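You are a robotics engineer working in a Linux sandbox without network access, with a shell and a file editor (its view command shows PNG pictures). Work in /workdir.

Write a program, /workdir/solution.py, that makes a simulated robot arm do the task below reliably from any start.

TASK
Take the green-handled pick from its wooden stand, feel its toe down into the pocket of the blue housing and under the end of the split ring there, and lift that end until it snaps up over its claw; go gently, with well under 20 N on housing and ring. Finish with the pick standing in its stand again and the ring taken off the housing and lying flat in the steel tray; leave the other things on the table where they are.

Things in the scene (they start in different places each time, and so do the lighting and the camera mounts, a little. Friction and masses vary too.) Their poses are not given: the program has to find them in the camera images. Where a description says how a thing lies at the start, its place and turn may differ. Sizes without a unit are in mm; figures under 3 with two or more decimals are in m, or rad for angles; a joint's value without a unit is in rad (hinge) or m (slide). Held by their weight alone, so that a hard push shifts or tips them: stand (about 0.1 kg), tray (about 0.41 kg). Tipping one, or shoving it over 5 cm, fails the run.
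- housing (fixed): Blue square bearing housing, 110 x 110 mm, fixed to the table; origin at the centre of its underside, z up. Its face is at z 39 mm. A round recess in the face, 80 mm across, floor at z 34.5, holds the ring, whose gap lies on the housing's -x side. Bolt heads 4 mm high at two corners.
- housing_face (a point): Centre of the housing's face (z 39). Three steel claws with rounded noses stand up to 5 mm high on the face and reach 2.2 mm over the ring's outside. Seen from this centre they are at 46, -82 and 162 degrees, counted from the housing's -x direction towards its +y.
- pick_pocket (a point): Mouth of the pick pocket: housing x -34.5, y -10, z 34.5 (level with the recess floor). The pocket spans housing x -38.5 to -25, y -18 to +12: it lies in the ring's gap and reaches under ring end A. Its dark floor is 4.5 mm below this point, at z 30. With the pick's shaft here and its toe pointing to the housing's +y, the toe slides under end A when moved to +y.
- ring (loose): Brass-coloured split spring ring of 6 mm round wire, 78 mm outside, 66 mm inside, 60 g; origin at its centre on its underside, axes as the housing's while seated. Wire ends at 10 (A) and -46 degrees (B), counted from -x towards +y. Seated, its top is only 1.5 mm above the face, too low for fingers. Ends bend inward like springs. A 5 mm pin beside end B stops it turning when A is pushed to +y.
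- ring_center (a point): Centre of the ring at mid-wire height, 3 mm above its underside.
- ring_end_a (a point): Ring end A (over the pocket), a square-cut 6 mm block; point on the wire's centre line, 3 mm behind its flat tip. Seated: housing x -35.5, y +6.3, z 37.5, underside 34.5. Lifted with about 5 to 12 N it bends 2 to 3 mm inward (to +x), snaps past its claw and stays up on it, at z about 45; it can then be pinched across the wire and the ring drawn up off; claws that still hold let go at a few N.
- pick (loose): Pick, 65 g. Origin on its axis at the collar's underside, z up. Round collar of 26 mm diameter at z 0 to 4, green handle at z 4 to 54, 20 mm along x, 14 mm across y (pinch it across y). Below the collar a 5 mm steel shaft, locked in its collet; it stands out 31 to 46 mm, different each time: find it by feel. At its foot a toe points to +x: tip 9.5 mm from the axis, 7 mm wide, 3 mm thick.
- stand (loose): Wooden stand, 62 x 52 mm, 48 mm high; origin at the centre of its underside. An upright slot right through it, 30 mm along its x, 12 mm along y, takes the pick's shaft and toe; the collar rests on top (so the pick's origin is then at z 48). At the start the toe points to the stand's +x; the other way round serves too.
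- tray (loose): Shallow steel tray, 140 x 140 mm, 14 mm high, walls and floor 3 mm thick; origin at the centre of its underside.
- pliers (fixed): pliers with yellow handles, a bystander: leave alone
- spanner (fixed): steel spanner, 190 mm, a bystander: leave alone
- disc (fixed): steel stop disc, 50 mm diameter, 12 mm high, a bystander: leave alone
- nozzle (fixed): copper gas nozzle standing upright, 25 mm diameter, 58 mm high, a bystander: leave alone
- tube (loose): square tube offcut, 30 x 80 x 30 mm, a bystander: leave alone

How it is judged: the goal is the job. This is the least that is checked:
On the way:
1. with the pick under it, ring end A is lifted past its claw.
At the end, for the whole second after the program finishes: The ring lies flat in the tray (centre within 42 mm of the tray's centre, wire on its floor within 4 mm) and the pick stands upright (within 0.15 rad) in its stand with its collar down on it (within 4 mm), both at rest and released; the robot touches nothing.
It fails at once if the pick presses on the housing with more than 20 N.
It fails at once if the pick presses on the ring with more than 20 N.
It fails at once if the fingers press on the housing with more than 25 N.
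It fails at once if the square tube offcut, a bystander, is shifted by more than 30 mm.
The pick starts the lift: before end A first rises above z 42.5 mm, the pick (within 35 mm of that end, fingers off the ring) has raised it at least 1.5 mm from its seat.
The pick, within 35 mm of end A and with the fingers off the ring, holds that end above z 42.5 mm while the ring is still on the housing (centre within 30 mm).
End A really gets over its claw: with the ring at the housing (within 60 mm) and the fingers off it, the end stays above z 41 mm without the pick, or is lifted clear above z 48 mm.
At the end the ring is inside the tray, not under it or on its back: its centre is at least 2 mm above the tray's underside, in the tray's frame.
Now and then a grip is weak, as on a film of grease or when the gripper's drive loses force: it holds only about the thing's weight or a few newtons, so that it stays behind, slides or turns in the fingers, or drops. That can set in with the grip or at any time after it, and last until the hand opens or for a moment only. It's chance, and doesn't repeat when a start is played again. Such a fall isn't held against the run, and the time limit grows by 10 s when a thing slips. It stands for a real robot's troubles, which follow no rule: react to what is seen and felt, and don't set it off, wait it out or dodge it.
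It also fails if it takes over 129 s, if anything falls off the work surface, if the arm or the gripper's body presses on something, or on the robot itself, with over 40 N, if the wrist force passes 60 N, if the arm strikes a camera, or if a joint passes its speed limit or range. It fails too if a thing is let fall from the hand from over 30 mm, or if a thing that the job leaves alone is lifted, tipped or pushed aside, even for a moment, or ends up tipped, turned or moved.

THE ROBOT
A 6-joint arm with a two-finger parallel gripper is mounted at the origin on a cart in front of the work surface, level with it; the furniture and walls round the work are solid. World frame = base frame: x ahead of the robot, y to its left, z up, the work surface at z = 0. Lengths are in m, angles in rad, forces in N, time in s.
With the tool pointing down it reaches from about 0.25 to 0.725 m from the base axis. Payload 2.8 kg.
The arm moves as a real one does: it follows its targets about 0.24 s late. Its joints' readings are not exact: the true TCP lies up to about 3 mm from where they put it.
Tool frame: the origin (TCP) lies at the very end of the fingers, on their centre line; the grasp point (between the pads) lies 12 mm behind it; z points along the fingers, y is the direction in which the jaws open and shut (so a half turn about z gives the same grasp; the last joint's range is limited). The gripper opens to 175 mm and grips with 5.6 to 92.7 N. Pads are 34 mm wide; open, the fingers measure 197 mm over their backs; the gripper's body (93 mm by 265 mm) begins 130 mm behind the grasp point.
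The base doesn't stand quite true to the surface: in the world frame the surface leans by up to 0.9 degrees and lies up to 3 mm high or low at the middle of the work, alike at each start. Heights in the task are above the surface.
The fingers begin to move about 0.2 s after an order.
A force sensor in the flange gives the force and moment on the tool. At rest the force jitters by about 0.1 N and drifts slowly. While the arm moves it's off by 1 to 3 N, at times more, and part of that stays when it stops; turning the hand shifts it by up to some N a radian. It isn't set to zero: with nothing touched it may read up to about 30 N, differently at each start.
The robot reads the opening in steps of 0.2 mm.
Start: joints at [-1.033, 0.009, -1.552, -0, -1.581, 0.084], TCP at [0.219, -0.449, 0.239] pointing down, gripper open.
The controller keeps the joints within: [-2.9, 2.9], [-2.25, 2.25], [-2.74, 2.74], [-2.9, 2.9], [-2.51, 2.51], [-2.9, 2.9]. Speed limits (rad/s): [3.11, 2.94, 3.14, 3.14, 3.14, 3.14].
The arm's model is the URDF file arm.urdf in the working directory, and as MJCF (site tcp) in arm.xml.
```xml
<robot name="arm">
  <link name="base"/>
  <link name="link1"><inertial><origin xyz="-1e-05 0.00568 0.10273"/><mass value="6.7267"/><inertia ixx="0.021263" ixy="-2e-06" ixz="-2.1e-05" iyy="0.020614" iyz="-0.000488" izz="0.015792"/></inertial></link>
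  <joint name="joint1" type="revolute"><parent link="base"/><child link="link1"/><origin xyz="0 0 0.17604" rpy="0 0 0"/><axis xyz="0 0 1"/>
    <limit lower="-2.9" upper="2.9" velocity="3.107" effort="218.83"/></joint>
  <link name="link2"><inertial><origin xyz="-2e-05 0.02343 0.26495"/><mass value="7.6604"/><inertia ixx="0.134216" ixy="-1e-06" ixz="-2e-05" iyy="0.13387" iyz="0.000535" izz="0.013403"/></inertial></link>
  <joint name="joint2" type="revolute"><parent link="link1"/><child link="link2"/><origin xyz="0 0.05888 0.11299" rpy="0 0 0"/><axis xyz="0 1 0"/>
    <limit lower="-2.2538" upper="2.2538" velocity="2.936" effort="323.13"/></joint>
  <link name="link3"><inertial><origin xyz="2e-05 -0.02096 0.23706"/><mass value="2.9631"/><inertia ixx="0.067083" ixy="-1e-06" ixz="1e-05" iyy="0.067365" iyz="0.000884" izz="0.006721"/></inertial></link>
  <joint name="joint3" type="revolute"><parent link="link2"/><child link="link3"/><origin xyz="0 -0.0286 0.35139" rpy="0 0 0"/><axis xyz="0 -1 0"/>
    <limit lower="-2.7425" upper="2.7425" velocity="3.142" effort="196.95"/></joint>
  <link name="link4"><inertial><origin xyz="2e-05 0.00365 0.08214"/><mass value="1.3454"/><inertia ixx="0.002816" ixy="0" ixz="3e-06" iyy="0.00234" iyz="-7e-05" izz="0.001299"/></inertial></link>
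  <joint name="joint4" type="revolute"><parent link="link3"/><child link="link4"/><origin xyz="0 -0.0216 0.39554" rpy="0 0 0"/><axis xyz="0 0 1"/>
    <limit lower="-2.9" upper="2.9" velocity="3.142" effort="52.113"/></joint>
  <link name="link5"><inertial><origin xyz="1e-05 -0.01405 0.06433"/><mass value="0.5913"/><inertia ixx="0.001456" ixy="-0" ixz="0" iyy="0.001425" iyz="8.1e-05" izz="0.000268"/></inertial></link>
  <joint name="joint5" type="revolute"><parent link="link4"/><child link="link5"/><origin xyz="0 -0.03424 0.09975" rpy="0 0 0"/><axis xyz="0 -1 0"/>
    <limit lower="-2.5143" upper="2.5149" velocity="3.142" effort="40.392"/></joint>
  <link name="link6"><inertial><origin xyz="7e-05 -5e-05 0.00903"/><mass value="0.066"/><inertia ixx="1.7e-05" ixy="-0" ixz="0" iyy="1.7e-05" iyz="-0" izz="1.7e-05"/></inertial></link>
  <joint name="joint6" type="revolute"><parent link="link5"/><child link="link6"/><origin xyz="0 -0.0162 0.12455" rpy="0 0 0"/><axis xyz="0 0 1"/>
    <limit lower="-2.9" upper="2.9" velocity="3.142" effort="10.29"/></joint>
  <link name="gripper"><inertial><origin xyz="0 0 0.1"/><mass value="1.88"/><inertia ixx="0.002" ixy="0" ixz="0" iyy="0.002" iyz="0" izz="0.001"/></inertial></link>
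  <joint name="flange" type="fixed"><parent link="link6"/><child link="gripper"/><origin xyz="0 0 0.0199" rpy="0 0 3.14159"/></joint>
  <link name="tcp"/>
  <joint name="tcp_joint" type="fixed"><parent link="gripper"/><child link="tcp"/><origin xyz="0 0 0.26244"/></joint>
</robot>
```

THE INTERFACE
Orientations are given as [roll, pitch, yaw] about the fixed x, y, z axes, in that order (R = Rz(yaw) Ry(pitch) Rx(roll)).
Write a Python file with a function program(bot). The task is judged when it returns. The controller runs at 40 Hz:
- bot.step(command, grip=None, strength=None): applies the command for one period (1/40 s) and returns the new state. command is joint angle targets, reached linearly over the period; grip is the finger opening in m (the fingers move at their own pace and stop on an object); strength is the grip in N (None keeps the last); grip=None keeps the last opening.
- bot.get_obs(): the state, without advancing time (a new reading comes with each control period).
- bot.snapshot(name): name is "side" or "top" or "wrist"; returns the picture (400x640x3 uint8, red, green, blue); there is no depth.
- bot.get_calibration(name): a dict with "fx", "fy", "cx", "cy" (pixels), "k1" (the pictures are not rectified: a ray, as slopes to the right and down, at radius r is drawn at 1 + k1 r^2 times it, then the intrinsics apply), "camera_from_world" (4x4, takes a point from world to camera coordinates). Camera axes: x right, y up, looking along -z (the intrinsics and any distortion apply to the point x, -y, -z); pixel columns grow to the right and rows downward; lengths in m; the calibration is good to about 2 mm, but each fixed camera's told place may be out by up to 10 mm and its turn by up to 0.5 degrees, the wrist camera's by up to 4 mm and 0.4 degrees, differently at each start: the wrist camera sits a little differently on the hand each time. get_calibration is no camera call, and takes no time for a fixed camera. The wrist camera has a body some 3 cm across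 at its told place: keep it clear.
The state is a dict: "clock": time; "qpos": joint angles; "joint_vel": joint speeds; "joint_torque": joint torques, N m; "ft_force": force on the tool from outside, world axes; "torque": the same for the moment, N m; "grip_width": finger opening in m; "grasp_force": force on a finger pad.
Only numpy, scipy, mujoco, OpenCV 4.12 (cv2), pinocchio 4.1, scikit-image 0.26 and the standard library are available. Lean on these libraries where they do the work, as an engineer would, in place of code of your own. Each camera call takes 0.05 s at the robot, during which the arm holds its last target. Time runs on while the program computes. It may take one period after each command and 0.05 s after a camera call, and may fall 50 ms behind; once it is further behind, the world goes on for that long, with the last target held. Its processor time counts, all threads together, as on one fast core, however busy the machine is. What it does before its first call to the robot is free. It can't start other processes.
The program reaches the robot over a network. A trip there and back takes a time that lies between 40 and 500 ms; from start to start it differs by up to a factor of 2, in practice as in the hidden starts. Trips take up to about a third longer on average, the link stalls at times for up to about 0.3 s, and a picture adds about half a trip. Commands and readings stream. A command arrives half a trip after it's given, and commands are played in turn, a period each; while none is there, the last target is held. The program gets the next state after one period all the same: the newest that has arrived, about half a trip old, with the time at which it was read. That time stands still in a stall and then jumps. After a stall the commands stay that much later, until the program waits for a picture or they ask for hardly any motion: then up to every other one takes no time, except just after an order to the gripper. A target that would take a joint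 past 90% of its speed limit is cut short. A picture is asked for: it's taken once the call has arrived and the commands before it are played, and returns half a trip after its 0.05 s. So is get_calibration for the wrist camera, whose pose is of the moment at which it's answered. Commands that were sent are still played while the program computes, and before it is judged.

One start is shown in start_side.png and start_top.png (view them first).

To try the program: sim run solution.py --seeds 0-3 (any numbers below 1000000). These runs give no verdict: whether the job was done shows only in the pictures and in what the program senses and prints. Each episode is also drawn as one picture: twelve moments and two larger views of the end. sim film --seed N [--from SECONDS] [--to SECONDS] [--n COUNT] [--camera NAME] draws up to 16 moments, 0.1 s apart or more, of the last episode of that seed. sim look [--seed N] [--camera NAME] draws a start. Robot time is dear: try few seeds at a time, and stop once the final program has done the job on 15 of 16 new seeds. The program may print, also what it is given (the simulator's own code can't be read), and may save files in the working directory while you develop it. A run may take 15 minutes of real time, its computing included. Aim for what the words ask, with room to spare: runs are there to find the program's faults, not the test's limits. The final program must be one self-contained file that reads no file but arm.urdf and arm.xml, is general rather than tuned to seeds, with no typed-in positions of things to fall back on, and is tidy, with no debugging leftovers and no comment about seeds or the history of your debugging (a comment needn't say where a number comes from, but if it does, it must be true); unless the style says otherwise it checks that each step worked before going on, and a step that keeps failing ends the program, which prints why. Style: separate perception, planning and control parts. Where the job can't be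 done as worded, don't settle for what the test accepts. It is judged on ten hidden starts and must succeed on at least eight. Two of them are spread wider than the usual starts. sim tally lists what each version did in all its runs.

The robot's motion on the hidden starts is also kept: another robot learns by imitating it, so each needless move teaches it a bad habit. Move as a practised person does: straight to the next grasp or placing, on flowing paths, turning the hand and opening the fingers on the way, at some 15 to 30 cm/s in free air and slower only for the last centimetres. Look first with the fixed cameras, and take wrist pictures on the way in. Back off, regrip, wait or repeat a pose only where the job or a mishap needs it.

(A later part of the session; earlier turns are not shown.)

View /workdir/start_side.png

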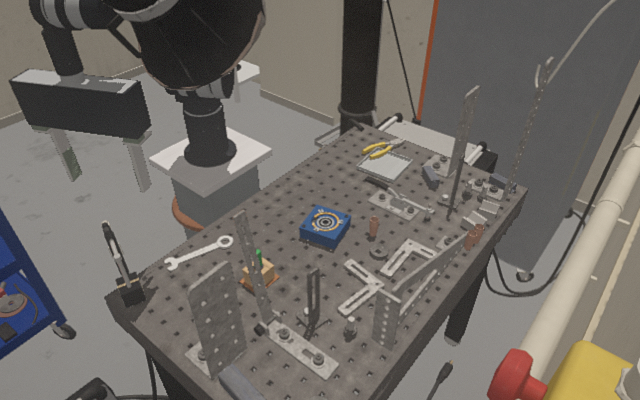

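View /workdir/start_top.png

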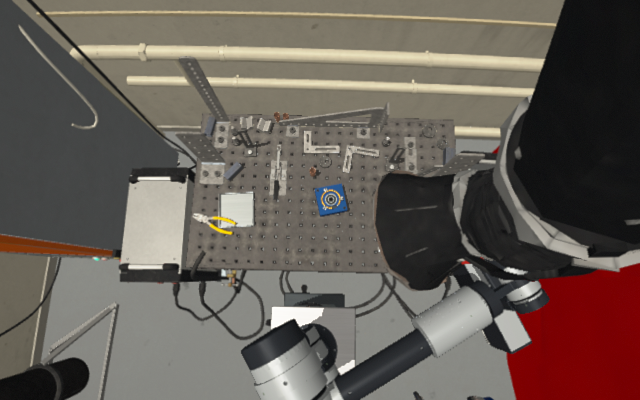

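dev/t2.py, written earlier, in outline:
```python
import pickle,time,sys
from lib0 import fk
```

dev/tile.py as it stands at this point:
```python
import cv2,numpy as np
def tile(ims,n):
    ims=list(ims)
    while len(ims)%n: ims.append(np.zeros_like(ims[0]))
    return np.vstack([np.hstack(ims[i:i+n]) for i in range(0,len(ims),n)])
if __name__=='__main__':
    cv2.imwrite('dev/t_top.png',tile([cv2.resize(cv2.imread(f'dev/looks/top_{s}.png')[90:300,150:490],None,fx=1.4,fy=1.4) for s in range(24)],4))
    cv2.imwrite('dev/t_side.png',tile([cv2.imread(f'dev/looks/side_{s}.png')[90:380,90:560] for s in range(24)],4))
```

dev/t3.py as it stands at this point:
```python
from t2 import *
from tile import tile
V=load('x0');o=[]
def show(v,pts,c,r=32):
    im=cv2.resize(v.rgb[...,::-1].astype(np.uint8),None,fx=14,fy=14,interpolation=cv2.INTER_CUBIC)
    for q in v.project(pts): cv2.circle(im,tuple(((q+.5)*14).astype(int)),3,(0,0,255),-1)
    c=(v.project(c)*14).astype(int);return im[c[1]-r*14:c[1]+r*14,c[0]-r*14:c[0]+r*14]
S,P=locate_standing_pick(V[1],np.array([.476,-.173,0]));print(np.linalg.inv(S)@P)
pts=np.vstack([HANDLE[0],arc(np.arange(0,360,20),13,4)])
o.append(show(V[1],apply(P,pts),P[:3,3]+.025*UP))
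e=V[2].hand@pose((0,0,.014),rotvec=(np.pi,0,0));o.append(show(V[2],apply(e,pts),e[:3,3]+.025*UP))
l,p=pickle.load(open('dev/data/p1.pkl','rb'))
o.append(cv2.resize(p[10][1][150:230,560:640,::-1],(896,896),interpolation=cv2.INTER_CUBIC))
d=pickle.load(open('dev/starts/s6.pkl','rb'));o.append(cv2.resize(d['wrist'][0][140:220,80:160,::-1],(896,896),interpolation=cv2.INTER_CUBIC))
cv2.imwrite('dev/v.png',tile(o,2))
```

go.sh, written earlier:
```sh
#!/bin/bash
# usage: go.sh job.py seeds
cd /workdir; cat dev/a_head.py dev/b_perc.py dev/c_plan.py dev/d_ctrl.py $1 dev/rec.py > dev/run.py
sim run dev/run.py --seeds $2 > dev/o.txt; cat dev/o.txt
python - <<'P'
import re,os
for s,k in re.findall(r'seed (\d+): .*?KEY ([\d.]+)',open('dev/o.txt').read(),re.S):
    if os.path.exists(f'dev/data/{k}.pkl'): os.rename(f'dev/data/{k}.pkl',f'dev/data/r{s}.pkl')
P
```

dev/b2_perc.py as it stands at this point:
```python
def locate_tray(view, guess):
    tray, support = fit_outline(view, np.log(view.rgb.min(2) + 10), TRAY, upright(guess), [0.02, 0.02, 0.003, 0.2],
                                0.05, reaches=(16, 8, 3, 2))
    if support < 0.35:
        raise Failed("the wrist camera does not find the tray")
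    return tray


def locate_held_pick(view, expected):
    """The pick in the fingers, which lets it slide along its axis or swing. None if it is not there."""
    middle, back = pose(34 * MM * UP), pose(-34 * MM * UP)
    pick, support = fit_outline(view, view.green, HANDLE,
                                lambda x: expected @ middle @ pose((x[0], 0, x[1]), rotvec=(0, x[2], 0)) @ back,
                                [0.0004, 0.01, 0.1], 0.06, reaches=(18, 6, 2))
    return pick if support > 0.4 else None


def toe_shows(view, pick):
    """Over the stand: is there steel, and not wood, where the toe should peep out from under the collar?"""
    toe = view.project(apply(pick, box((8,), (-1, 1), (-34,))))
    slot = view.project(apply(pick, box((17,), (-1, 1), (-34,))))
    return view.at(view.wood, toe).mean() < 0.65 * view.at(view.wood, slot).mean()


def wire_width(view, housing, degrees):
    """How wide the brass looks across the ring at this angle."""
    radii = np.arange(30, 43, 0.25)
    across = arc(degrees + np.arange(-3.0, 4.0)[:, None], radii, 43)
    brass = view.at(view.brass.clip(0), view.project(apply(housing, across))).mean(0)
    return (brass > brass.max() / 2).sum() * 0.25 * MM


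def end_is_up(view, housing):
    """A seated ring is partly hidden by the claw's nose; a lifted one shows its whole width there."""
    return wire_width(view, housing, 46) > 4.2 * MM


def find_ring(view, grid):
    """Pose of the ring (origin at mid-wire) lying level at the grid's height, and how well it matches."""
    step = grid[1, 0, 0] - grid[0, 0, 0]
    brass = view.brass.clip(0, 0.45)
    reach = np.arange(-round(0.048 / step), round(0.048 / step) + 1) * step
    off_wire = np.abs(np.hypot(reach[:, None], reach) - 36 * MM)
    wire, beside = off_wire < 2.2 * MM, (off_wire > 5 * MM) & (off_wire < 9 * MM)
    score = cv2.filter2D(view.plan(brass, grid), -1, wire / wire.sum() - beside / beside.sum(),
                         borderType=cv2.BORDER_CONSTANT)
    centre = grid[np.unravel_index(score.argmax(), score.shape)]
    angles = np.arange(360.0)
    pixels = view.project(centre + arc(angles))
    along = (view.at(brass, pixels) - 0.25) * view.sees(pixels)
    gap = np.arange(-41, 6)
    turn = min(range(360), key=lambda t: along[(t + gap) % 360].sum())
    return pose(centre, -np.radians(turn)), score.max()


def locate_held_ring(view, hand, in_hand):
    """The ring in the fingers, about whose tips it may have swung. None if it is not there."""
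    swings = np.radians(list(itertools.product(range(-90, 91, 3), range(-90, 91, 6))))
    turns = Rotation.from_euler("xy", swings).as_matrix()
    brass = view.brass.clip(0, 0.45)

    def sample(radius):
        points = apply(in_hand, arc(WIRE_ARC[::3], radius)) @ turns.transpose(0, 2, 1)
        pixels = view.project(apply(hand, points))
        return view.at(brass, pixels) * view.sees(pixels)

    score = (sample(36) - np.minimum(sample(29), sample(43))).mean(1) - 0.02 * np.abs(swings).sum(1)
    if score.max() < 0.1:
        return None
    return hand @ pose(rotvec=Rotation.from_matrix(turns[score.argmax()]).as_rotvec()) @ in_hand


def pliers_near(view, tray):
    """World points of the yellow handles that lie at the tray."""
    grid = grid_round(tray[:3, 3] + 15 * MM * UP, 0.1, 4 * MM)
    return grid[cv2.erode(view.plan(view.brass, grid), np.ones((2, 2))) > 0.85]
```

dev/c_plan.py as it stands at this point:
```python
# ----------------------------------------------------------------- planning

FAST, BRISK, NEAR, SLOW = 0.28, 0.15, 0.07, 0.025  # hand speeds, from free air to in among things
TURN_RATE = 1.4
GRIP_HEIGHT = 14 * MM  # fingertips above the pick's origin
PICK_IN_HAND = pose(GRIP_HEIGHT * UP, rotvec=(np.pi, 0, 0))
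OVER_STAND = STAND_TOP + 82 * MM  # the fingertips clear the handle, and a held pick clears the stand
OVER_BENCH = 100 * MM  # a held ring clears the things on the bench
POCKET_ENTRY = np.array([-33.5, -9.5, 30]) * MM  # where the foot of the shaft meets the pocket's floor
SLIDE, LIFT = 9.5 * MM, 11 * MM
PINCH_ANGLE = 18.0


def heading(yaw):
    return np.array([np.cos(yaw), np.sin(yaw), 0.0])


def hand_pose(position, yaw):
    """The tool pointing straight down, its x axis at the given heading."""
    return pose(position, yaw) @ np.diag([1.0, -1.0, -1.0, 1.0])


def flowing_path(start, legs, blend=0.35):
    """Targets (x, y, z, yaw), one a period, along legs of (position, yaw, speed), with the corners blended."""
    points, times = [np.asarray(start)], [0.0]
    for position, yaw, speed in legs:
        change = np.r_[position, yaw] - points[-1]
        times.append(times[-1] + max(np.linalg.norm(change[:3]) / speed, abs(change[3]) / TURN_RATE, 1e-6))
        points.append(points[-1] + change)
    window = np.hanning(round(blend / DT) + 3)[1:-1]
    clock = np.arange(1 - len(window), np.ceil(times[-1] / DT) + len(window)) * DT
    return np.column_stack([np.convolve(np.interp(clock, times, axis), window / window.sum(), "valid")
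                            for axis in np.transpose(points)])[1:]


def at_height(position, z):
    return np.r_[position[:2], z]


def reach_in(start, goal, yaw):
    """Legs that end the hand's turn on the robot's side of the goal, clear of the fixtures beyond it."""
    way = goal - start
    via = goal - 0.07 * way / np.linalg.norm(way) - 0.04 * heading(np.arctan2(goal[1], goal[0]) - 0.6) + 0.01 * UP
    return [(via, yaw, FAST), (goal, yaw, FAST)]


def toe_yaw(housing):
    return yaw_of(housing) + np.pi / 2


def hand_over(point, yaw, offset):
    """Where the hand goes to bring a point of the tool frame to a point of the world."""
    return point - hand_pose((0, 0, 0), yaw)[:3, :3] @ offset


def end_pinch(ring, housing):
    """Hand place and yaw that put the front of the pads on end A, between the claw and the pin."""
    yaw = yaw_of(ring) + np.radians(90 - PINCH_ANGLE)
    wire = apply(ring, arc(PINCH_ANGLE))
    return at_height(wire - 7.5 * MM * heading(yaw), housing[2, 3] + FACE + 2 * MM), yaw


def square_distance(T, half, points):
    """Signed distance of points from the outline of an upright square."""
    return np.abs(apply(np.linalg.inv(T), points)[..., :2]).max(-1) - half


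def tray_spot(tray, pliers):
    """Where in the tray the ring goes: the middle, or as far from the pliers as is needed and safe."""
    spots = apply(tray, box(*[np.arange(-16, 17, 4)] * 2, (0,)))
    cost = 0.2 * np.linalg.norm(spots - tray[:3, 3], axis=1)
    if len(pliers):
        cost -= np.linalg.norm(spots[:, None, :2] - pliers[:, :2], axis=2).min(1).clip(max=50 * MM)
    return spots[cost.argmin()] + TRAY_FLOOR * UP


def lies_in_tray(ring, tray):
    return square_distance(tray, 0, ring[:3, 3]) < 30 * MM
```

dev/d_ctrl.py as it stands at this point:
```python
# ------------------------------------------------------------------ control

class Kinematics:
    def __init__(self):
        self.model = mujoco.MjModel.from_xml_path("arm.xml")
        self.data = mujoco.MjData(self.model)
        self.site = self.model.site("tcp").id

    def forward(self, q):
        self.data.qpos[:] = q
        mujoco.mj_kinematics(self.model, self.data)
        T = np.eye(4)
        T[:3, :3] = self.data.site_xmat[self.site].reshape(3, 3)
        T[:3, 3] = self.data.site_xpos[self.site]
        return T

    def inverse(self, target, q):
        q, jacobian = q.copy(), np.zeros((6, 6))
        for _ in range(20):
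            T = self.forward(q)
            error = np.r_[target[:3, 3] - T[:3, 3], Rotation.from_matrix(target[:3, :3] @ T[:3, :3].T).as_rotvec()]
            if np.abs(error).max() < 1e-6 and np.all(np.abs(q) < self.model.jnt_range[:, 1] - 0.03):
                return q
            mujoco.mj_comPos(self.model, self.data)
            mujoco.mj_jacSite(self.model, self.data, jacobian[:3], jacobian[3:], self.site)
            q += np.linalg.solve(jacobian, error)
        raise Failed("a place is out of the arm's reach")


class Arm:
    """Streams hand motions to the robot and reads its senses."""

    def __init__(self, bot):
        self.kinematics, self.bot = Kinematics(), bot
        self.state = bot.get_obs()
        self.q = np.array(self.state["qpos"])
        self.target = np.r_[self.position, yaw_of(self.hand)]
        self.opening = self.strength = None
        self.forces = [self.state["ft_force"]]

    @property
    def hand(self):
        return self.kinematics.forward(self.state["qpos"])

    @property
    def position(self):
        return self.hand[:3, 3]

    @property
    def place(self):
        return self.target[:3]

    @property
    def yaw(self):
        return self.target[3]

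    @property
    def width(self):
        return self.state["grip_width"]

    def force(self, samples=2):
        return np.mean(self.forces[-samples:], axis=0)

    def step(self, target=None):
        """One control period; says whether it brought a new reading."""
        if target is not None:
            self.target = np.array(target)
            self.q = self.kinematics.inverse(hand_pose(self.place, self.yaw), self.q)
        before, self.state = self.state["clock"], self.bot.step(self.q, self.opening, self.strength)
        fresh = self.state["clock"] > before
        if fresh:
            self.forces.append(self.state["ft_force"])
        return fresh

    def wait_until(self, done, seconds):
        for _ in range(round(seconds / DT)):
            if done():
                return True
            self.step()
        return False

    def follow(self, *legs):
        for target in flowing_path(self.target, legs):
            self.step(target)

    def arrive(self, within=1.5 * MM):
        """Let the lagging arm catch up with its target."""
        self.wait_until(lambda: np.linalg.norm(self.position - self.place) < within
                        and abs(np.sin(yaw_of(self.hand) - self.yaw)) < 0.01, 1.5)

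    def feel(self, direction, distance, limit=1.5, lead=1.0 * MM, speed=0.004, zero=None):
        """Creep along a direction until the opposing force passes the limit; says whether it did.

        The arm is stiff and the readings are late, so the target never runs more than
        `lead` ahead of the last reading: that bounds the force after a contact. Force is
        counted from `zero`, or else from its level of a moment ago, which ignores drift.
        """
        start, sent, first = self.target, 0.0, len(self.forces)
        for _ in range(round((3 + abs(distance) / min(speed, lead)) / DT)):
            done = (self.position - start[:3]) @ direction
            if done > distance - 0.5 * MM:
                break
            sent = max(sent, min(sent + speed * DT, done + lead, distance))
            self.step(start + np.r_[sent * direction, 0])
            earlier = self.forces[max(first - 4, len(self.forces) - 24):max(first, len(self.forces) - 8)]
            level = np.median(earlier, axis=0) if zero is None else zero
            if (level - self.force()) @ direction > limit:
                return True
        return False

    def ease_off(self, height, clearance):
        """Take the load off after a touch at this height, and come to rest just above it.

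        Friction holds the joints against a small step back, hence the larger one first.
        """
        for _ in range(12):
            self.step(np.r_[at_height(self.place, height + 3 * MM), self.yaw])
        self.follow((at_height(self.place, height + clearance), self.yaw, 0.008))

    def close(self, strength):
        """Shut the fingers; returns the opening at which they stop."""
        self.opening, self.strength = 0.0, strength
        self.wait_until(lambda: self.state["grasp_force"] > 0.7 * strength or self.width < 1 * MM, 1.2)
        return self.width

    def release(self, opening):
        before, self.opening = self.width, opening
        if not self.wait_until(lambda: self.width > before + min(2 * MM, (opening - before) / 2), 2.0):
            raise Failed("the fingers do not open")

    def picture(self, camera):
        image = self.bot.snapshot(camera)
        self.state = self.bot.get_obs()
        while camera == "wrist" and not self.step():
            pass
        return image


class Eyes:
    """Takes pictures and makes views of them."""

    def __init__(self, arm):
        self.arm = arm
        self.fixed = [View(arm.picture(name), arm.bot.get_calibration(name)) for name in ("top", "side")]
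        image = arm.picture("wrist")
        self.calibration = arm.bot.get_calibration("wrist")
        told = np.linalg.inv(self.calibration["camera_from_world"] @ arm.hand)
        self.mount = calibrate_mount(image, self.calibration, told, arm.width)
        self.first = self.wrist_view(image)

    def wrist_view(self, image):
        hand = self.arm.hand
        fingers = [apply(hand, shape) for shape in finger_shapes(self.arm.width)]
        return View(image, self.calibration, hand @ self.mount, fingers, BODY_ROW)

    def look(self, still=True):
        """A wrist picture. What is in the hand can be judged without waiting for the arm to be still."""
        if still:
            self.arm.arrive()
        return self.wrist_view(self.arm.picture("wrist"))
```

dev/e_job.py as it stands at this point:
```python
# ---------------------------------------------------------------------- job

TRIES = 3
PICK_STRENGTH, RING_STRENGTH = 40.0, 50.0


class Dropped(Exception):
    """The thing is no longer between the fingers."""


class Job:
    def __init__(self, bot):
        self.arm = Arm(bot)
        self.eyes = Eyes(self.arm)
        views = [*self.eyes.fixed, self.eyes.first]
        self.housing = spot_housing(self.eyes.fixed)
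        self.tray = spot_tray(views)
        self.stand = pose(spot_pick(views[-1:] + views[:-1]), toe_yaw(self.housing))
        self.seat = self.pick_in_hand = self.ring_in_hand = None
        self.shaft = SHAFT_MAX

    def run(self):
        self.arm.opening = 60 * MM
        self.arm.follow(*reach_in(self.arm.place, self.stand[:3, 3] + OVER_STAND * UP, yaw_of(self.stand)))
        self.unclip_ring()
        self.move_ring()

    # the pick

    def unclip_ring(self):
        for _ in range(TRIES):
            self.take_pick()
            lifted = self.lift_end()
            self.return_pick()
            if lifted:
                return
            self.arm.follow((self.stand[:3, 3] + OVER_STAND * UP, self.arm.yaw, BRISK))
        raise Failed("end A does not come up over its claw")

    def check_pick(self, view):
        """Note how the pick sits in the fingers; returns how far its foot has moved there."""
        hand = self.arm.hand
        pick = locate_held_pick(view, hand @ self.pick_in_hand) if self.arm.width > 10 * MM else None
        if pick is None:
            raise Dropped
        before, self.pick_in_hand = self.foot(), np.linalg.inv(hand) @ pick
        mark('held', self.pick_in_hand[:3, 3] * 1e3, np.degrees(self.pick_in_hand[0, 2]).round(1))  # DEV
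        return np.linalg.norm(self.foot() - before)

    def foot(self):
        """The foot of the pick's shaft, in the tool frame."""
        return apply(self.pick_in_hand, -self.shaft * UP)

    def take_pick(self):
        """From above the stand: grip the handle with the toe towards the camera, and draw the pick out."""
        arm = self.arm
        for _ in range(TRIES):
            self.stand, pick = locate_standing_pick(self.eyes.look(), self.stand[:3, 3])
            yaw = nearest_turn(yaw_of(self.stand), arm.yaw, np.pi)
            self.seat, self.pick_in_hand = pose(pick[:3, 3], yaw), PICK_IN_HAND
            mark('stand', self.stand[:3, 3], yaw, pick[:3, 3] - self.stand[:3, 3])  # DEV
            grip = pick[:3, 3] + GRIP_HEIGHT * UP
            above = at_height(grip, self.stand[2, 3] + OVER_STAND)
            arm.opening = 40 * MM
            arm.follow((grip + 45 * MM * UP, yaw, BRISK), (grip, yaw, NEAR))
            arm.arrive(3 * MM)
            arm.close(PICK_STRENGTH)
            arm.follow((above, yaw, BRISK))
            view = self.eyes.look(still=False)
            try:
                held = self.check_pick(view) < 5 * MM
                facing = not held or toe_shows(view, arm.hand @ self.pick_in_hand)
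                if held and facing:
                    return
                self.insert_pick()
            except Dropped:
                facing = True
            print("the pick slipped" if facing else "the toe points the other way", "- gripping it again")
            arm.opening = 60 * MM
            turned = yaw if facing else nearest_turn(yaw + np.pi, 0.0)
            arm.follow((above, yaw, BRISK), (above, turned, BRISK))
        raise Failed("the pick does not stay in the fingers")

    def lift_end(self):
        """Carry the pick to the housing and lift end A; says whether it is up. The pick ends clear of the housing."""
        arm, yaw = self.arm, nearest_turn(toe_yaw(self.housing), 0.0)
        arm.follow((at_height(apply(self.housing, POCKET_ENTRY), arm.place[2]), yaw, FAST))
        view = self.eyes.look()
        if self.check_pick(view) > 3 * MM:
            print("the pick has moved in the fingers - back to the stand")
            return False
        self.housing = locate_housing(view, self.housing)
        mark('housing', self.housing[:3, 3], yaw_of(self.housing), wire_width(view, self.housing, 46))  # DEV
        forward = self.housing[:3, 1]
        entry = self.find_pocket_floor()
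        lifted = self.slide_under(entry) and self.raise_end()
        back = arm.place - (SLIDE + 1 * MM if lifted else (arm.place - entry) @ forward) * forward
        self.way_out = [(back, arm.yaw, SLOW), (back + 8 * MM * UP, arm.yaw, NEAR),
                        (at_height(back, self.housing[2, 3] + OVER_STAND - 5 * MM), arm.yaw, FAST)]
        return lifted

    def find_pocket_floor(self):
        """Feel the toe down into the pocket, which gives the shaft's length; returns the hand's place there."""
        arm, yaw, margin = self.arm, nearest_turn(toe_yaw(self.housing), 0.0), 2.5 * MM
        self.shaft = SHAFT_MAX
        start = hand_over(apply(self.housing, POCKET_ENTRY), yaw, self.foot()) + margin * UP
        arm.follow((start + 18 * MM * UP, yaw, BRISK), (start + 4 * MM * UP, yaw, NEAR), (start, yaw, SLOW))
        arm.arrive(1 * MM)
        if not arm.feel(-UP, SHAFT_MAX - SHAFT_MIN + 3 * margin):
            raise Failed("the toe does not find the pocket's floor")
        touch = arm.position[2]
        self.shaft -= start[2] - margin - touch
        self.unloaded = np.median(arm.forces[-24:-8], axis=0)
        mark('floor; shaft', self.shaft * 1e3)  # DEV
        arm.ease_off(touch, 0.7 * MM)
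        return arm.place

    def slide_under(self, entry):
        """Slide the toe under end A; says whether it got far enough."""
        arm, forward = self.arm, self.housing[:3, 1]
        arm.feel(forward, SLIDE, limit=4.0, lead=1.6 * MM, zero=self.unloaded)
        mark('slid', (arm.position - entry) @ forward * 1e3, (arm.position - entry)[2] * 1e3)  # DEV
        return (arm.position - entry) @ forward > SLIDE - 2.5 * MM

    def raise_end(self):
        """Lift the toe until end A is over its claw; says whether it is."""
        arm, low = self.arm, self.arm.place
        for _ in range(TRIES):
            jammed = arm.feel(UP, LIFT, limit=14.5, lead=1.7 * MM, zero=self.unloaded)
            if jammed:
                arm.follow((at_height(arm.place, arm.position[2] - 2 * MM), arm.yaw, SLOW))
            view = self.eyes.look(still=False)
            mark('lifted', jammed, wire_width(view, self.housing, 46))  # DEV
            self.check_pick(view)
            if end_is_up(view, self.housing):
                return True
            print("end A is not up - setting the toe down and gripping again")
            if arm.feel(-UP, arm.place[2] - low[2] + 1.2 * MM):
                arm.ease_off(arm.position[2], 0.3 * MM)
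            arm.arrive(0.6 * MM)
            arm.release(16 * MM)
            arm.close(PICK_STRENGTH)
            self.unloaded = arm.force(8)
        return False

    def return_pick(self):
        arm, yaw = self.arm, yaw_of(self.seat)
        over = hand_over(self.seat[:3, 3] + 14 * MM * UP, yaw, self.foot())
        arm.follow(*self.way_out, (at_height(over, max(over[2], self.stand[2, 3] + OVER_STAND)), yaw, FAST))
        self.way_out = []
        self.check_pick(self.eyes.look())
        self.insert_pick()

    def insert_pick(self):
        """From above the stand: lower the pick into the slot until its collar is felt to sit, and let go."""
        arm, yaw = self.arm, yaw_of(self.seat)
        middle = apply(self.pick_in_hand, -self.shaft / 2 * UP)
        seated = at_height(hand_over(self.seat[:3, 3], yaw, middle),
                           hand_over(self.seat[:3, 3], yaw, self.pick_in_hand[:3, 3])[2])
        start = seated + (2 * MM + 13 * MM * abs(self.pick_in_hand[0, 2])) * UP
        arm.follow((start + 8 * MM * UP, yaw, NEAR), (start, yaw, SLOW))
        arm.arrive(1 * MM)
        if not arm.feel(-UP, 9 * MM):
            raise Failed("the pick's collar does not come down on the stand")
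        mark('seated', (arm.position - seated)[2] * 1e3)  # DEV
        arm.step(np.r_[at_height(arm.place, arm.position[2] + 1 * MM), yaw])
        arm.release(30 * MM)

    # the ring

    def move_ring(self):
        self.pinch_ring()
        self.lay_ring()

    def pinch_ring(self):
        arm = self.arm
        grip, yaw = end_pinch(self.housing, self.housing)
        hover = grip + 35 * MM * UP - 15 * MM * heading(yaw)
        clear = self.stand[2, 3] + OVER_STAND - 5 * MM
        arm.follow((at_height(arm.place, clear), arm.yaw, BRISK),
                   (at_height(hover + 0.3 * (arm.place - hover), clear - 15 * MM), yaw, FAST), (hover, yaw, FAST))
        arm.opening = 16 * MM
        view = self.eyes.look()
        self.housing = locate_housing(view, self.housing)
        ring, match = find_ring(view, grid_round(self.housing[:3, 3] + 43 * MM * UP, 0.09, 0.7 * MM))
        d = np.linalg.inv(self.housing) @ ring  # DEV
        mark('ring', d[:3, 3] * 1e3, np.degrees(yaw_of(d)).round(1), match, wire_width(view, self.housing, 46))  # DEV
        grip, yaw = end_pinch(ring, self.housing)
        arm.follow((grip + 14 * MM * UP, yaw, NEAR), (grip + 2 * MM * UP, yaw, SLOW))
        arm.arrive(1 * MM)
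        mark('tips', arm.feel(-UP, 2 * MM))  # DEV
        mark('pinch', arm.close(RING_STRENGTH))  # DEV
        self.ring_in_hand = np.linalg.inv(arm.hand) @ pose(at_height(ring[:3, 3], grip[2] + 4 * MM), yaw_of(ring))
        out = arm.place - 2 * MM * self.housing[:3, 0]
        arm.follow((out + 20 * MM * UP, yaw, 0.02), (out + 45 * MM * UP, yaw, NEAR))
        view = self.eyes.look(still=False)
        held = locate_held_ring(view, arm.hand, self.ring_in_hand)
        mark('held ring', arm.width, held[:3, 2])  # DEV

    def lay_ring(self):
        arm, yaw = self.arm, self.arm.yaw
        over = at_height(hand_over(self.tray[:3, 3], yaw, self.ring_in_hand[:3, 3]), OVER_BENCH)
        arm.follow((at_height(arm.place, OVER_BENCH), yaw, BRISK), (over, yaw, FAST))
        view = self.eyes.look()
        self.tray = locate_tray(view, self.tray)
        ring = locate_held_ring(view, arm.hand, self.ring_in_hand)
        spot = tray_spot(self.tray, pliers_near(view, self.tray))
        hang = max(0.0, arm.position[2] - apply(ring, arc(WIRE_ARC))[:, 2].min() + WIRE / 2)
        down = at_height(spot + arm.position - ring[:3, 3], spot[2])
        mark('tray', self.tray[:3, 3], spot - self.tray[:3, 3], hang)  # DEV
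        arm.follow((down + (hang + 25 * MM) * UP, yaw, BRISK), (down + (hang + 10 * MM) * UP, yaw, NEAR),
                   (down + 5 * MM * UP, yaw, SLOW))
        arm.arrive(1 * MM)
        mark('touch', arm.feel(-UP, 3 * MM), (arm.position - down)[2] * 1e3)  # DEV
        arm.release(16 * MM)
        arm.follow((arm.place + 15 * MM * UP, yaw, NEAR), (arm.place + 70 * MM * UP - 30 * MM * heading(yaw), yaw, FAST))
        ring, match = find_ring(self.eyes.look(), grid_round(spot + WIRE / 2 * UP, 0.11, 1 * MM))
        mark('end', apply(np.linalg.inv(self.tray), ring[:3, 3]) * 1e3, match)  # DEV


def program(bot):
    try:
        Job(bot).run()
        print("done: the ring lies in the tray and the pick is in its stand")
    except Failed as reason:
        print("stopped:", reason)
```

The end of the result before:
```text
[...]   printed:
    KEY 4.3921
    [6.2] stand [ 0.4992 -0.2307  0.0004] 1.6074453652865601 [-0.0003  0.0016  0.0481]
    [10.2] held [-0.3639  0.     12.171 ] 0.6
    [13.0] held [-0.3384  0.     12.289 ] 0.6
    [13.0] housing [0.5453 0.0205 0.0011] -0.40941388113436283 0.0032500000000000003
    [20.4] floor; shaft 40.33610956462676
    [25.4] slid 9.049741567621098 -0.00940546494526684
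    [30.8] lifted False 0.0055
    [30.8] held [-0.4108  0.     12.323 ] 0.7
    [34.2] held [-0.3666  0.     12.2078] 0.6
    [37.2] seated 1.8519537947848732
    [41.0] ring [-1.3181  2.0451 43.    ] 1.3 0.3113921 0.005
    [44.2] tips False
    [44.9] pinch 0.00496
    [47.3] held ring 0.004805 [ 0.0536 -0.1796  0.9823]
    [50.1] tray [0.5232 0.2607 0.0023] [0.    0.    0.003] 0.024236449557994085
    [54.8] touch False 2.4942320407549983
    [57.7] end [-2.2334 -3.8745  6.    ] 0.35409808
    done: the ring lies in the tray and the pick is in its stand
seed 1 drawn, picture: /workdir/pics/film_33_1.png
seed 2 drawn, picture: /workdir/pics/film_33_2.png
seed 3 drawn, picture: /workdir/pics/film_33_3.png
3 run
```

```bash
cd /workdir; cat > dev/t3.py <<'E'
from t2 import *
from tile import tile
o=[]
for n,i in (('r1',-1),('r2',-1),('r3',-2),('x0',11)):
    v=load(n)[i];o.append(cv2.resize(v.rgb[90:280,220:460,::-1].astype(np.uint8),None,fx=4,fy=4,interpolation=cv2.INTER_CUBIC))
cv2.imwrite('dev/v.png',tile(o,2))
E
python dev/t3.py
```

View /workdir/dev/v.png

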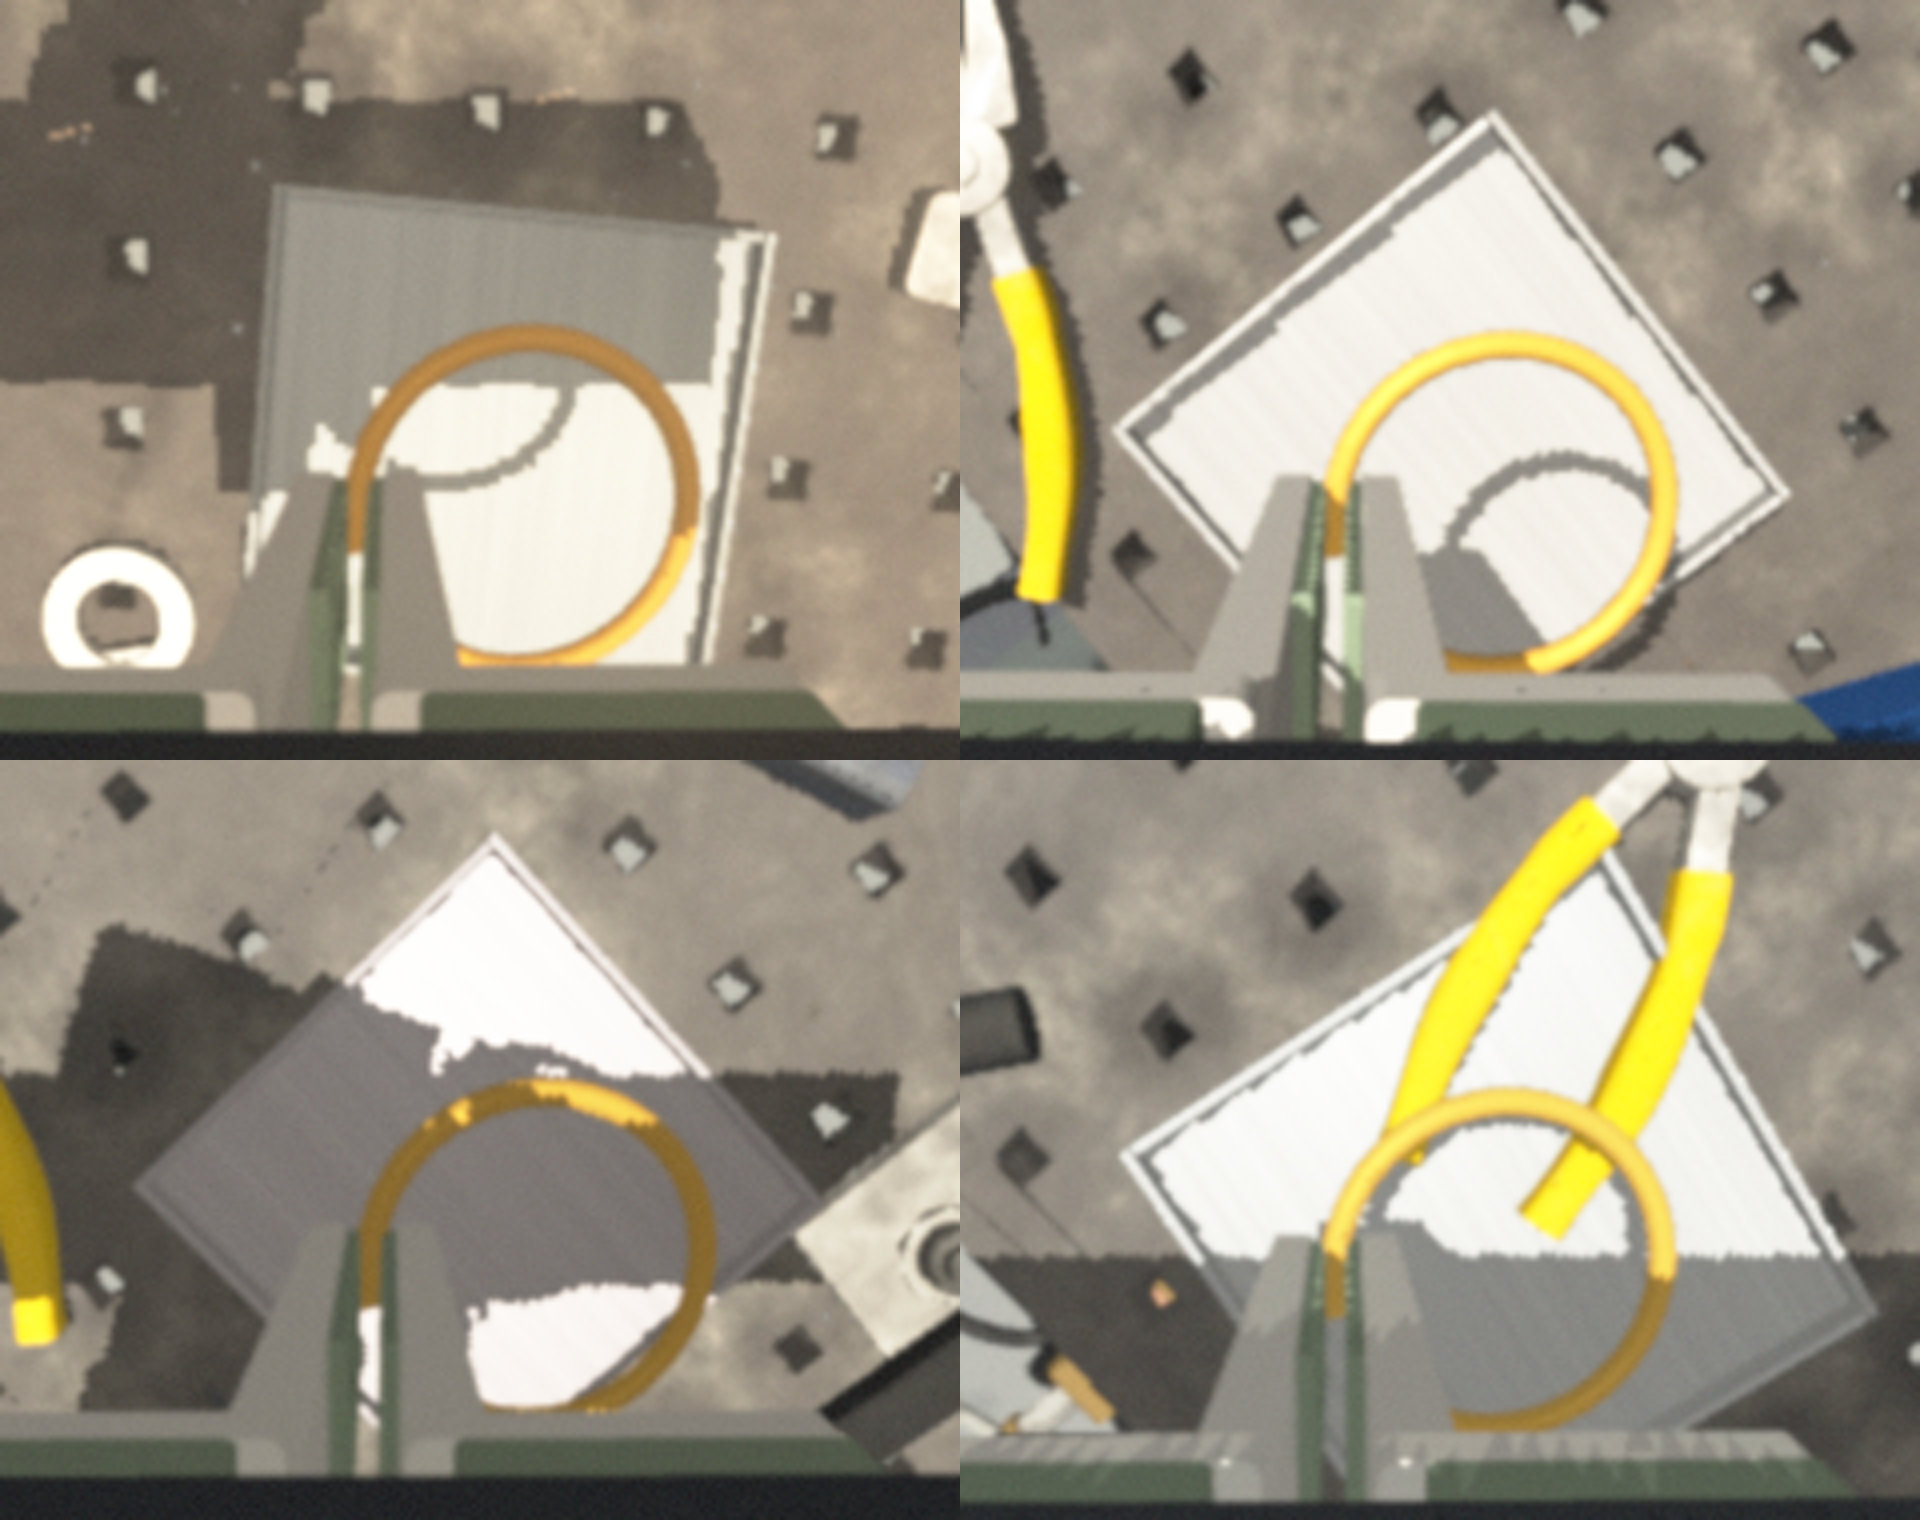

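```bash
cd /workdir; python - <<'E'
s=open('dev/b2_perc.py').read()
i=s.index('def locate_tray');j=s.index('def locate_held_pick')
s=s[:i]+'''def locate_tray(view, guess):
    """Place and turn of the tray, at the guess's height."""
    bright = cv2.morphologyEx(np.log(view.rgb.min(2) + 10), cv2.MORPH_CLOSE, np.ones((7, 7), np.uint8))
    tray, support = fit_outline(view, bright, TRAY, lambda x: guess @ pose((x[0], x[1], 0), x[2]),
                                [0.01, 0.01, 0.1], 0.04, reaches=(16, 8, 4, 2))
    mark('tray support', support)  # DEV
    return tray if support > 0.4 else guess


'''+s[j:]
open('dev/b2_perc.py','w').write(s)
s=open('dev/c_plan.py').read()
i=s.index('def tray_spot');j=s.index('def lies_in_tray')
s=s[:i]+'''def finger_corners(place, yaw, opening):
    return apply(hand_pose(place, yaw), np.vstack(finger_shapes(opening)))


def span_yaw(ring, yaw, housing, stand, tray):
    """Hand yaw for gripping a loose ring across its width: off its gap, and with room for the fingers."""
    def merit(candidate):
        corners = finger_corners(ring[:3, 3], candidate, SPAN_OPENING)
        room = min(np.abs(square_distance(T, half * MM, corners).reshape(2, -1).mean(1)).min()
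                   for T, half in ((housing, 55), (stand, 39), (tray, 68)))
        from_gap = np.abs(np.cos(candidate - yaw_of(ring) - np.radians(PINCH_ANGLE)))
        return min(room, 30 * MM) - 0.2 * max(0.0, 0.65 - from_gap) - 0.002 * abs(candidate - yaw)
    return max(np.radians(np.arange(-60, 121, 10)), key=merit)


def tray_spot(tray, pliers, fingers):
    """Where in the tray the ring goes: near the middle, away from the pliers, with room for the fingers.

    The fingers are given as points relative to the ring's centre.
    """
    spots = apply(tray, box(*[np.arange(-16, 17, 4)] * 2, (0,)))
    cost = 0.2 * np.linalg.norm(spots - tray[:3, 3], axis=1)
    cost += 10 * square_distance(tray, 58 * MM, spots[:, None] + fingers).max(1).clip(0)
    if len(pliers):
        cost -= np.linalg.norm(spots[:, None, :2] - pliers[:, :2], axis=2).min(1).clip(max=50 * MM)
    return spots[cost.argmin()] + TRAY_FLOOR * UP


'''+s[j:]
s=s.replace("PINCH_ANGLE = 18.0\n","PINCH_ANGLE = 18.0\nPINCH_OPENING, SPAN_OPENING = 16 * MM, 94 * MM\n")
open('dev/c_plan.py','w').write(s)
s=open('dev/d_ctrl.py').read().replace("lead=1.0 * MM","lead=1.2 * MM");open('dev/d_ctrl.py','w').write(s)
s=open('dev/e_job.py').read()
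s=s.replace("        self.shaft = SHAFT_MAX\n\n    def run","        self.shaft, self.unloaded, self.way_out = SHAFT_MAX, None, []\n\n    def run")
s=s.replace("""                if held and facing:
""","""                if held and facing:
                    self.seat[2, 3] = max(self.seat[2, 3], grip[2] - self.pick_in_hand[2, 3])
""")
i=s.index('    # the ring');j=s.index('def program')
s=s[:i]+'''    # the ring

    def move_ring(self):
        arm = self.arm
        ring, yaw = pose(self.housing[:3, 3], yaw_of(self.housing)), end_pinch(self.housing, self.housing)[1]
        clear = self.stand[2, 3] + OVER_STAND - 5 * MM
        lead_in = [(at_height(arm.place, clear), arm.yaw, BRISK),
                   (at_height(0.7 * ring[:3, 3] + 0.3 * arm.place, clear - 15 * MM), yaw, FAST)]
        for _ in range(TRIES + 1):
            try:
                if square_distance(self.housing, 25 * MM, ring[:3, 3]) < 0:
                    self.pinch_ring(ring, lead_in)
                else:
                    self.span_ring(ring)
                self.lay_ring()
            except Dropped:
                print("the ring slipped - looking for it")
                arm.opening = max(arm.width + 10 * MM, 30 * MM)
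            ring, lead_in = self.seek_ring(), []
            if lies_in_tray(ring, self.tray):
                return
        raise Failed("the ring does not get into the tray")

    def see_ring(self, view, near, radius, step=1 * MM):
        """The ring on the bench, in the tray or on the housing, or None."""
        found = []
        for height, on_housing in ((WIRE, False), (FACE + 4 * MM, True)):
            ring, match = find_ring(view, grid_round(at_height(near, self.housing[2, 3] + height), radius, step))
            mark('see', on_housing, ring[:3, 3], match)  # DEV
            if match > 0.13 and on_housing == (square_distance(self.housing, 55 * MM, ring[:3, 3]) < 0):
                found.append((match, ring))
        return max(found, key=lambda f: f[0])[1] if found else None

    def seek_ring(self):
        """Look for the ring below the hand, and failing that over all the way it was carried."""
        arm = self.arm
        ring = self.see_ring(self.eyes.look(), arm.place, 0.13, 1.5 * MM)
        if ring is None:
            middle = (self.housing[:3, 3] + self.tray[:3, 3]) / 2
            arm.opening = 0.15
            arm.follow((at_height(middle - 0.07 * heading(arm.yaw), 0.22), arm.yaw, FAST))
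            ring = self.see_ring(self.eyes.look(), middle, 0.3, 2 * MM)
        if ring is None:
            raise Failed("the ring is not to be seen")
        return ring

    def pinch_ring(self, ring, lead_in):
        """Pinch the raised end A and draw the ring up off the housing."""
        arm = self.arm
        grip, yaw = end_pinch(ring, self.housing)
        arm.follow(*lead_in, (grip + 35 * MM * UP - 15 * MM * heading(yaw), yaw, FAST))
        arm.opening = PINCH_OPENING
        view = self.eyes.look()
        self.housing = locate_housing(view, self.housing)
        ring, match = find_ring(view, grid_round(at_height(ring[:3, 3], self.housing[2, 3] + 43 * MM), 0.07, 0.7 * MM))
        d = np.linalg.inv(self.housing) @ ring  # DEV
        mark('ring', d[:3, 3] * 1e3, np.degrees(yaw_of(d)).round(1), match, wire_width(view, self.housing, 46))  # DEV
        if match < 0.13:
            raise Dropped
        grip, yaw = end_pinch(ring, self.housing)
        arm.follow((grip + 14 * MM * UP, yaw, NEAR), (grip + 2 * MM * UP, yaw, SLOW))
        arm.arrive(1 * MM)
        if arm.feel(-UP, 2 * MM):
            arm.ease_off(arm.position[2], 0.5 * MM)
        self.lift_ring(ring, RING_STRENGTH, -2 * MM * self.housing[:3, 0])

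    def span_ring(self, ring):
        """Take up a fallen ring by gripping it across its width."""
        arm, things = self.arm, (self.housing, self.stand, self.tray)
        yaw = span_yaw(ring, arm.yaw, *things)
        arm.opening = SPAN_OPENING
        arm.follow((at_height(ring[:3, 3] - 25 * MM * heading(yaw), OVER_BENCH), yaw, FAST))
        ring = self.see_ring(self.eyes.look(), ring[:3, 3], 0.08)
        if ring is None:
            raise Dropped
        yaw = span_yaw(ring, yaw, *things)
        arm.follow((at_height(ring[:3, 3], 75 * MM), yaw, BRISK), (ring[:3, 3] + 18 * MM * UP, yaw, NEAR))
        arm.arrive(1 * MM)
        if arm.feel(-UP, 30 * MM, lead=2 * MM):
            arm.ease_off(arm.position[2], 0.6 * MM)
        self.lift_ring(ring, SPAN_STRENGTH, np.zeros(3))

    def lift_ring(self, ring, strength, aside):
        """Shut the fingers on the ring, lift it, and see that it came along level."""
        arm, grip = self.arm, self.arm.place
        mark('pinch', arm.close(strength))  # DEV
        self.ring_in_hand = np.linalg.inv(arm.hand) @ pose(at_height(ring[:3, 3], grip[2] + WIRE / 2), yaw_of(ring))
        arm.follow((grip + aside + 20 * MM * UP, arm.yaw, SLOW), (grip + aside + 48 * MM * UP, arm.yaw, NEAR))
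        _, hang = self.check_ring(self.eyes.look(still=False))
        if hang > 38 * MM:
            arm.follow((grip + 8 * MM * UP, arm.yaw, SLOW))
            arm.release(arm.width + 10 * MM)
            arm.follow((grip + 45 * MM * UP, arm.yaw, NEAR))
            raise Dropped

    def check_ring(self, view):
        """The ring in the fingers, and how far it hangs below their tips."""
        arm = self.arm
        ring = locate_held_ring(view, arm.hand, self.ring_in_hand) if arm.width > 2.5 * MM else None
        if ring is None:
            raise Dropped
        hang = max(0.0, arm.position[2] - apply(ring, arc(WIRE_ARC))[:, 2].min() + WIRE / 2)
        mark('held ring', arm.width, ring[:3, 2], hang)  # DEV
        return ring, hang

    def lay_ring(self):
        """Carry the ring to the tray, feel it down onto the floor, let go and rise."""
        arm, yaw = self.arm, self.arm.yaw
        over = at_height(hand_over(self.tray[:3, 3], yaw, self.ring_in_hand[:3, 3]), OVER_BENCH)
        arm.follow((at_height(arm.place, OVER_BENCH), yaw, BRISK), (over, yaw, FAST))
        view = self.eyes.look()
        self.tray[2, 3] = self.housing[2, 3]
        self.tray = locate_tray(view, self.tray)
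        ring, hang = self.check_ring(view)
        opening, offset = arm.width + 8 * MM, (arm.position - ring[:3, 3]) * (1, 1, 0)
        spot = tray_spot(self.tray, pliers_near(view, self.tray), finger_corners(offset, yaw, opening))
        down, start = spot + offset, max(8 * MM, hang - 22 * MM)
        mark('tray', self.tray[:3, 3], spot - self.tray[:3, 3])  # DEV
        arm.follow((down + (start + 35 * MM) * UP, yaw, BRISK), (down + (start + 10 * MM) * UP, yaw, NEAR),
                   (down + start * UP, yaw, SLOW))
        arm.arrive(1.5 * MM)
        if arm.feel(-UP, start - 2 * MM, limit=2.5, lead=1.6 * MM):
            arm.step(np.r_[at_height(arm.place, arm.position[2] + 2 * MM), yaw])
        mark('let go at', (arm.position - down)[2] * 1e3)  # DEV
        arm.release(opening)
        arm.follow((arm.place + 15 * MM * UP, yaw, NEAR), (arm.place + 70 * MM * UP - 30 * MM * heading(yaw), yaw, FAST))


'''+s[j:]
s=s.replace("PICK_STRENGTH, RING_STRENGTH = 40.0, 50.0","PICK_STRENGTH, RING_STRENGTH, SPAN_STRENGTH = 40.0, 50.0, 15.0")
open('dev/e_job.py','w').write(s)
E
dev/go.sh dev/e_job.py 1,2,17,18,20,22
```

```text
seed 1: ran (67.33 s, 0.23 s of it while the program computed)
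  peaks (forces smoothed over 0.04 s; joint_speed as a share of its limit): {'wrist_N': 9.95, 'joint_speed': 0.3}
  printed:
    KEY 1.2952
    [5.9] stand [ 0.4402  0.3075 -0.0003] 1.5955179455150363 [ 0.0003 -0.0005  0.0479]
    [9.4] held [-0.1254  0.     11.9182] 0.2
    [11.6] held [-0.1291 -0.     15.54  ] 0.2
    the pick has moved in the fingers - back to the stand
    [13.8] held [-0.0055 -0.     14.6976] -0.0
    [17.1] seated -0.19056928478132507
    [19.4] stand [0.4405 0.3081 0.0037] 1.5971814384921477 [-0.0003  0.      0.0479]
    [22.8] held [-0.2608  0.     12.5035] 0.4
    [25.0] held [-0.4366  0.     13.3348] 0.7
    [25.0] housing [ 0.4619  0.1161 -0.0001] 0.35305293701386564 0.0032500000000000003
    [32.5] floor; shaft 35.15933864982769
    [37.0] slid 9.010978406079113 -0.01336028597417882
    [41.9] lifted False 0.00525
    [41.9] held [-0.4823  0.     13.2878] 0.8
    [44.8] held [-0.2366  0.     12.4915] 0.4
    [48.0] seated 0.11291228995047309
    [51.3] ring [-0.5339  2.2398 43.    ] 2.9 0.30570295 0.005
    [54.5] pinch 0.004805
    [56.5] held ring 0.004805 [0.1555 0.0139 0.9877] 0.01126617091689577
    [59.3] tray support 0.9375
    [59.3] held ring 0.004805 [0.1559 0.014  0.9877] 0.011295618234495871
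    [59.3] tray [ 0.5776 -0.1885  0.0008] [0.    0.    0.003]
    [63.4] let go at 2.464765069066253
    [65.8] see False [ 0.577  -0.1864  0.0068] 0.29289293
    [65.8] see True [ 0.568  -0.1819  0.0438] 0.07583968
    done: the ring lies in the tray and the pick is in its stand
seed 2: ran (11.32 s, 0.33 s of it while the program computed)
  peaks (forces smoothed over 0.04 s; joint_speed as a share of its limit): {'wrist_N': 1.8, 'joint_speed': 0.34}
  printed:
    KEY 0.3699
    [5.4] stand [ 0.466  -0.2392  0.0021] 1.3012932383805598 [-0.      0.0003  0.0478]
    the pick slipped - gripping it again
    stopped: the pick does not stand upright in its stand
seed 17: ran (7.03 s, 0.28 s of it while the program computed)
  peaks (forces smoothed over 0.04 s; joint_speed as a share of its limit): {'wrist_N': 1.72, 'joint_speed': 0.26}
  printed:
    KEY 11.9981
    stopped: the pick does not stand upright in its stand
seed 18: stopped at 4.15 s: the arm or the gripper's body pressed on something with over 40 N (gripper body/arm wrist3 on tilt_angle_c0) (4.15 s, 0.12 s of it while the program computed)
  peaks (forces smoothed over 0.04 s; joint_speed as a share of its limit): {'wrist_N': 46.25, 'joint_speed': 0.35}
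  printed:
    KEY 5.1485
seed 20: ran (51.44 s, 0.53 s of it while the program computed)
  peaks (forces smoothed over 0.04 s; joint_speed as a share of its limit): {'wrist_N': 11.81, 'joint_speed': 0.4}
  printed:
    KEY 10.2935
    [5.9] stand [ 0.4892 -0.1965  0.0039] 1.5295880622773828 [-0.0002 -0.0009  0.048 ]
    [9.7] held [ 0.1453  0.     12.6351] -0.3
    [12.3] held [-0.0037  0.     12.4395] -0.0
    [12.3] housing [0.4585 0.0797 0.0013] -0.22076832964807686 0.0025
    [13.9] floor; shaft 49.0233607885751
    [18.7] slid 9.076033556565347 -0.0045656499873397705
    [23.8] lifted False 0.00475
    [23.8] held [-0.1034  0.     12.7116] 0.2
    [27.0] held [ 0.1078  0.     12.6802] -0.2
    [30.8] seated 0.02873823917182161
    [34.8] ring [-1.3431  1.5767 43.    ] 2.7 0.31679484 0.005
    [38.2] pinch 0.004805
    [40.4] held ring 0.004805 [0.1867 0.0177 0.9823] 0.013182933614527517
    [42.7] tray support 0.9179487179487179
    [42.7] held ring 0.004805 [0.0756 0.6926 0.7174] 0.024026350700826978
    [42.7] tray [0.4661 0.2352 0.001 ] [ 0.0039 -0.0008  0.003 ]
    [47.2] let go at 2.398075817244317
    [49.8] see False [0.4695 0.2303 0.007 ] 0.33946294
    [49.8] see True [0.462  0.2363 0.044 ] 0.09799886
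    done: the ring lies in the tray and the pick is in its stand
seed 22: stopped at 43.76 s: the arm or the gripper's body pressed on something with over 40 N (gripper body/arm wrist3 on tilt_angle_c0) (43.76 s, 0.28 s of it while the program computed)
  peaks (forces smoothed over 0.04 s; joint_speed as a share of its limit): {'wrist_N': 40.99, 'joint_speed': 0.42}
  printed:
    KEY 3.9052
    [5.8] stand [0.451  0.1498 0.0008] 1.2252957916725982 [-0.0004 -0.0017  0.0479]
    [9.6] held [-0.1574  0.     11.5364] 0.2
    [12.2] held [ 0.0247  0.     11.5985] -0.1
    [12.2] housing [ 0.5023 -0.1328  0.0002] 0.11205713681903867 0.003
    [17.3] floor; shaft 41.38192393761737
    [21.8] slid 9.008557189135246 -0.0010421523643222574
    [26.5] lifted False 0.00525
    [26.5] held [-0.0551 -0.     11.9649] 0.1
    [29.8] held [-0.2346 -0.     11.466 ] 0.4
    [33.1] seated 0.15389369223654803
    [36.8] ring [-1.0205  1.8034 43.    ] 2.6 0.3264866 0.00525
    [40.2] pinch 0.004805
    [42.3] held ring 0.004805 [-0.2181  0.6004  0.7694] 0.01906326465125324
seed 1 drawn, picture: /workdir/pics/film_39_1.png
seed 2 drawn, picture: /workdir/pics/film_39_2.png
seed 17 drawn, picture: /workdir/pics/film_39_17.png
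seed 18 drawn, picture: /workdir/pics/film_39_18.png
seed 20 drawn, picture: /workdir/pics/film_39_20.png
seed 22 drawn, picture: /workdir/pics/film_39_22.png
6 run
```

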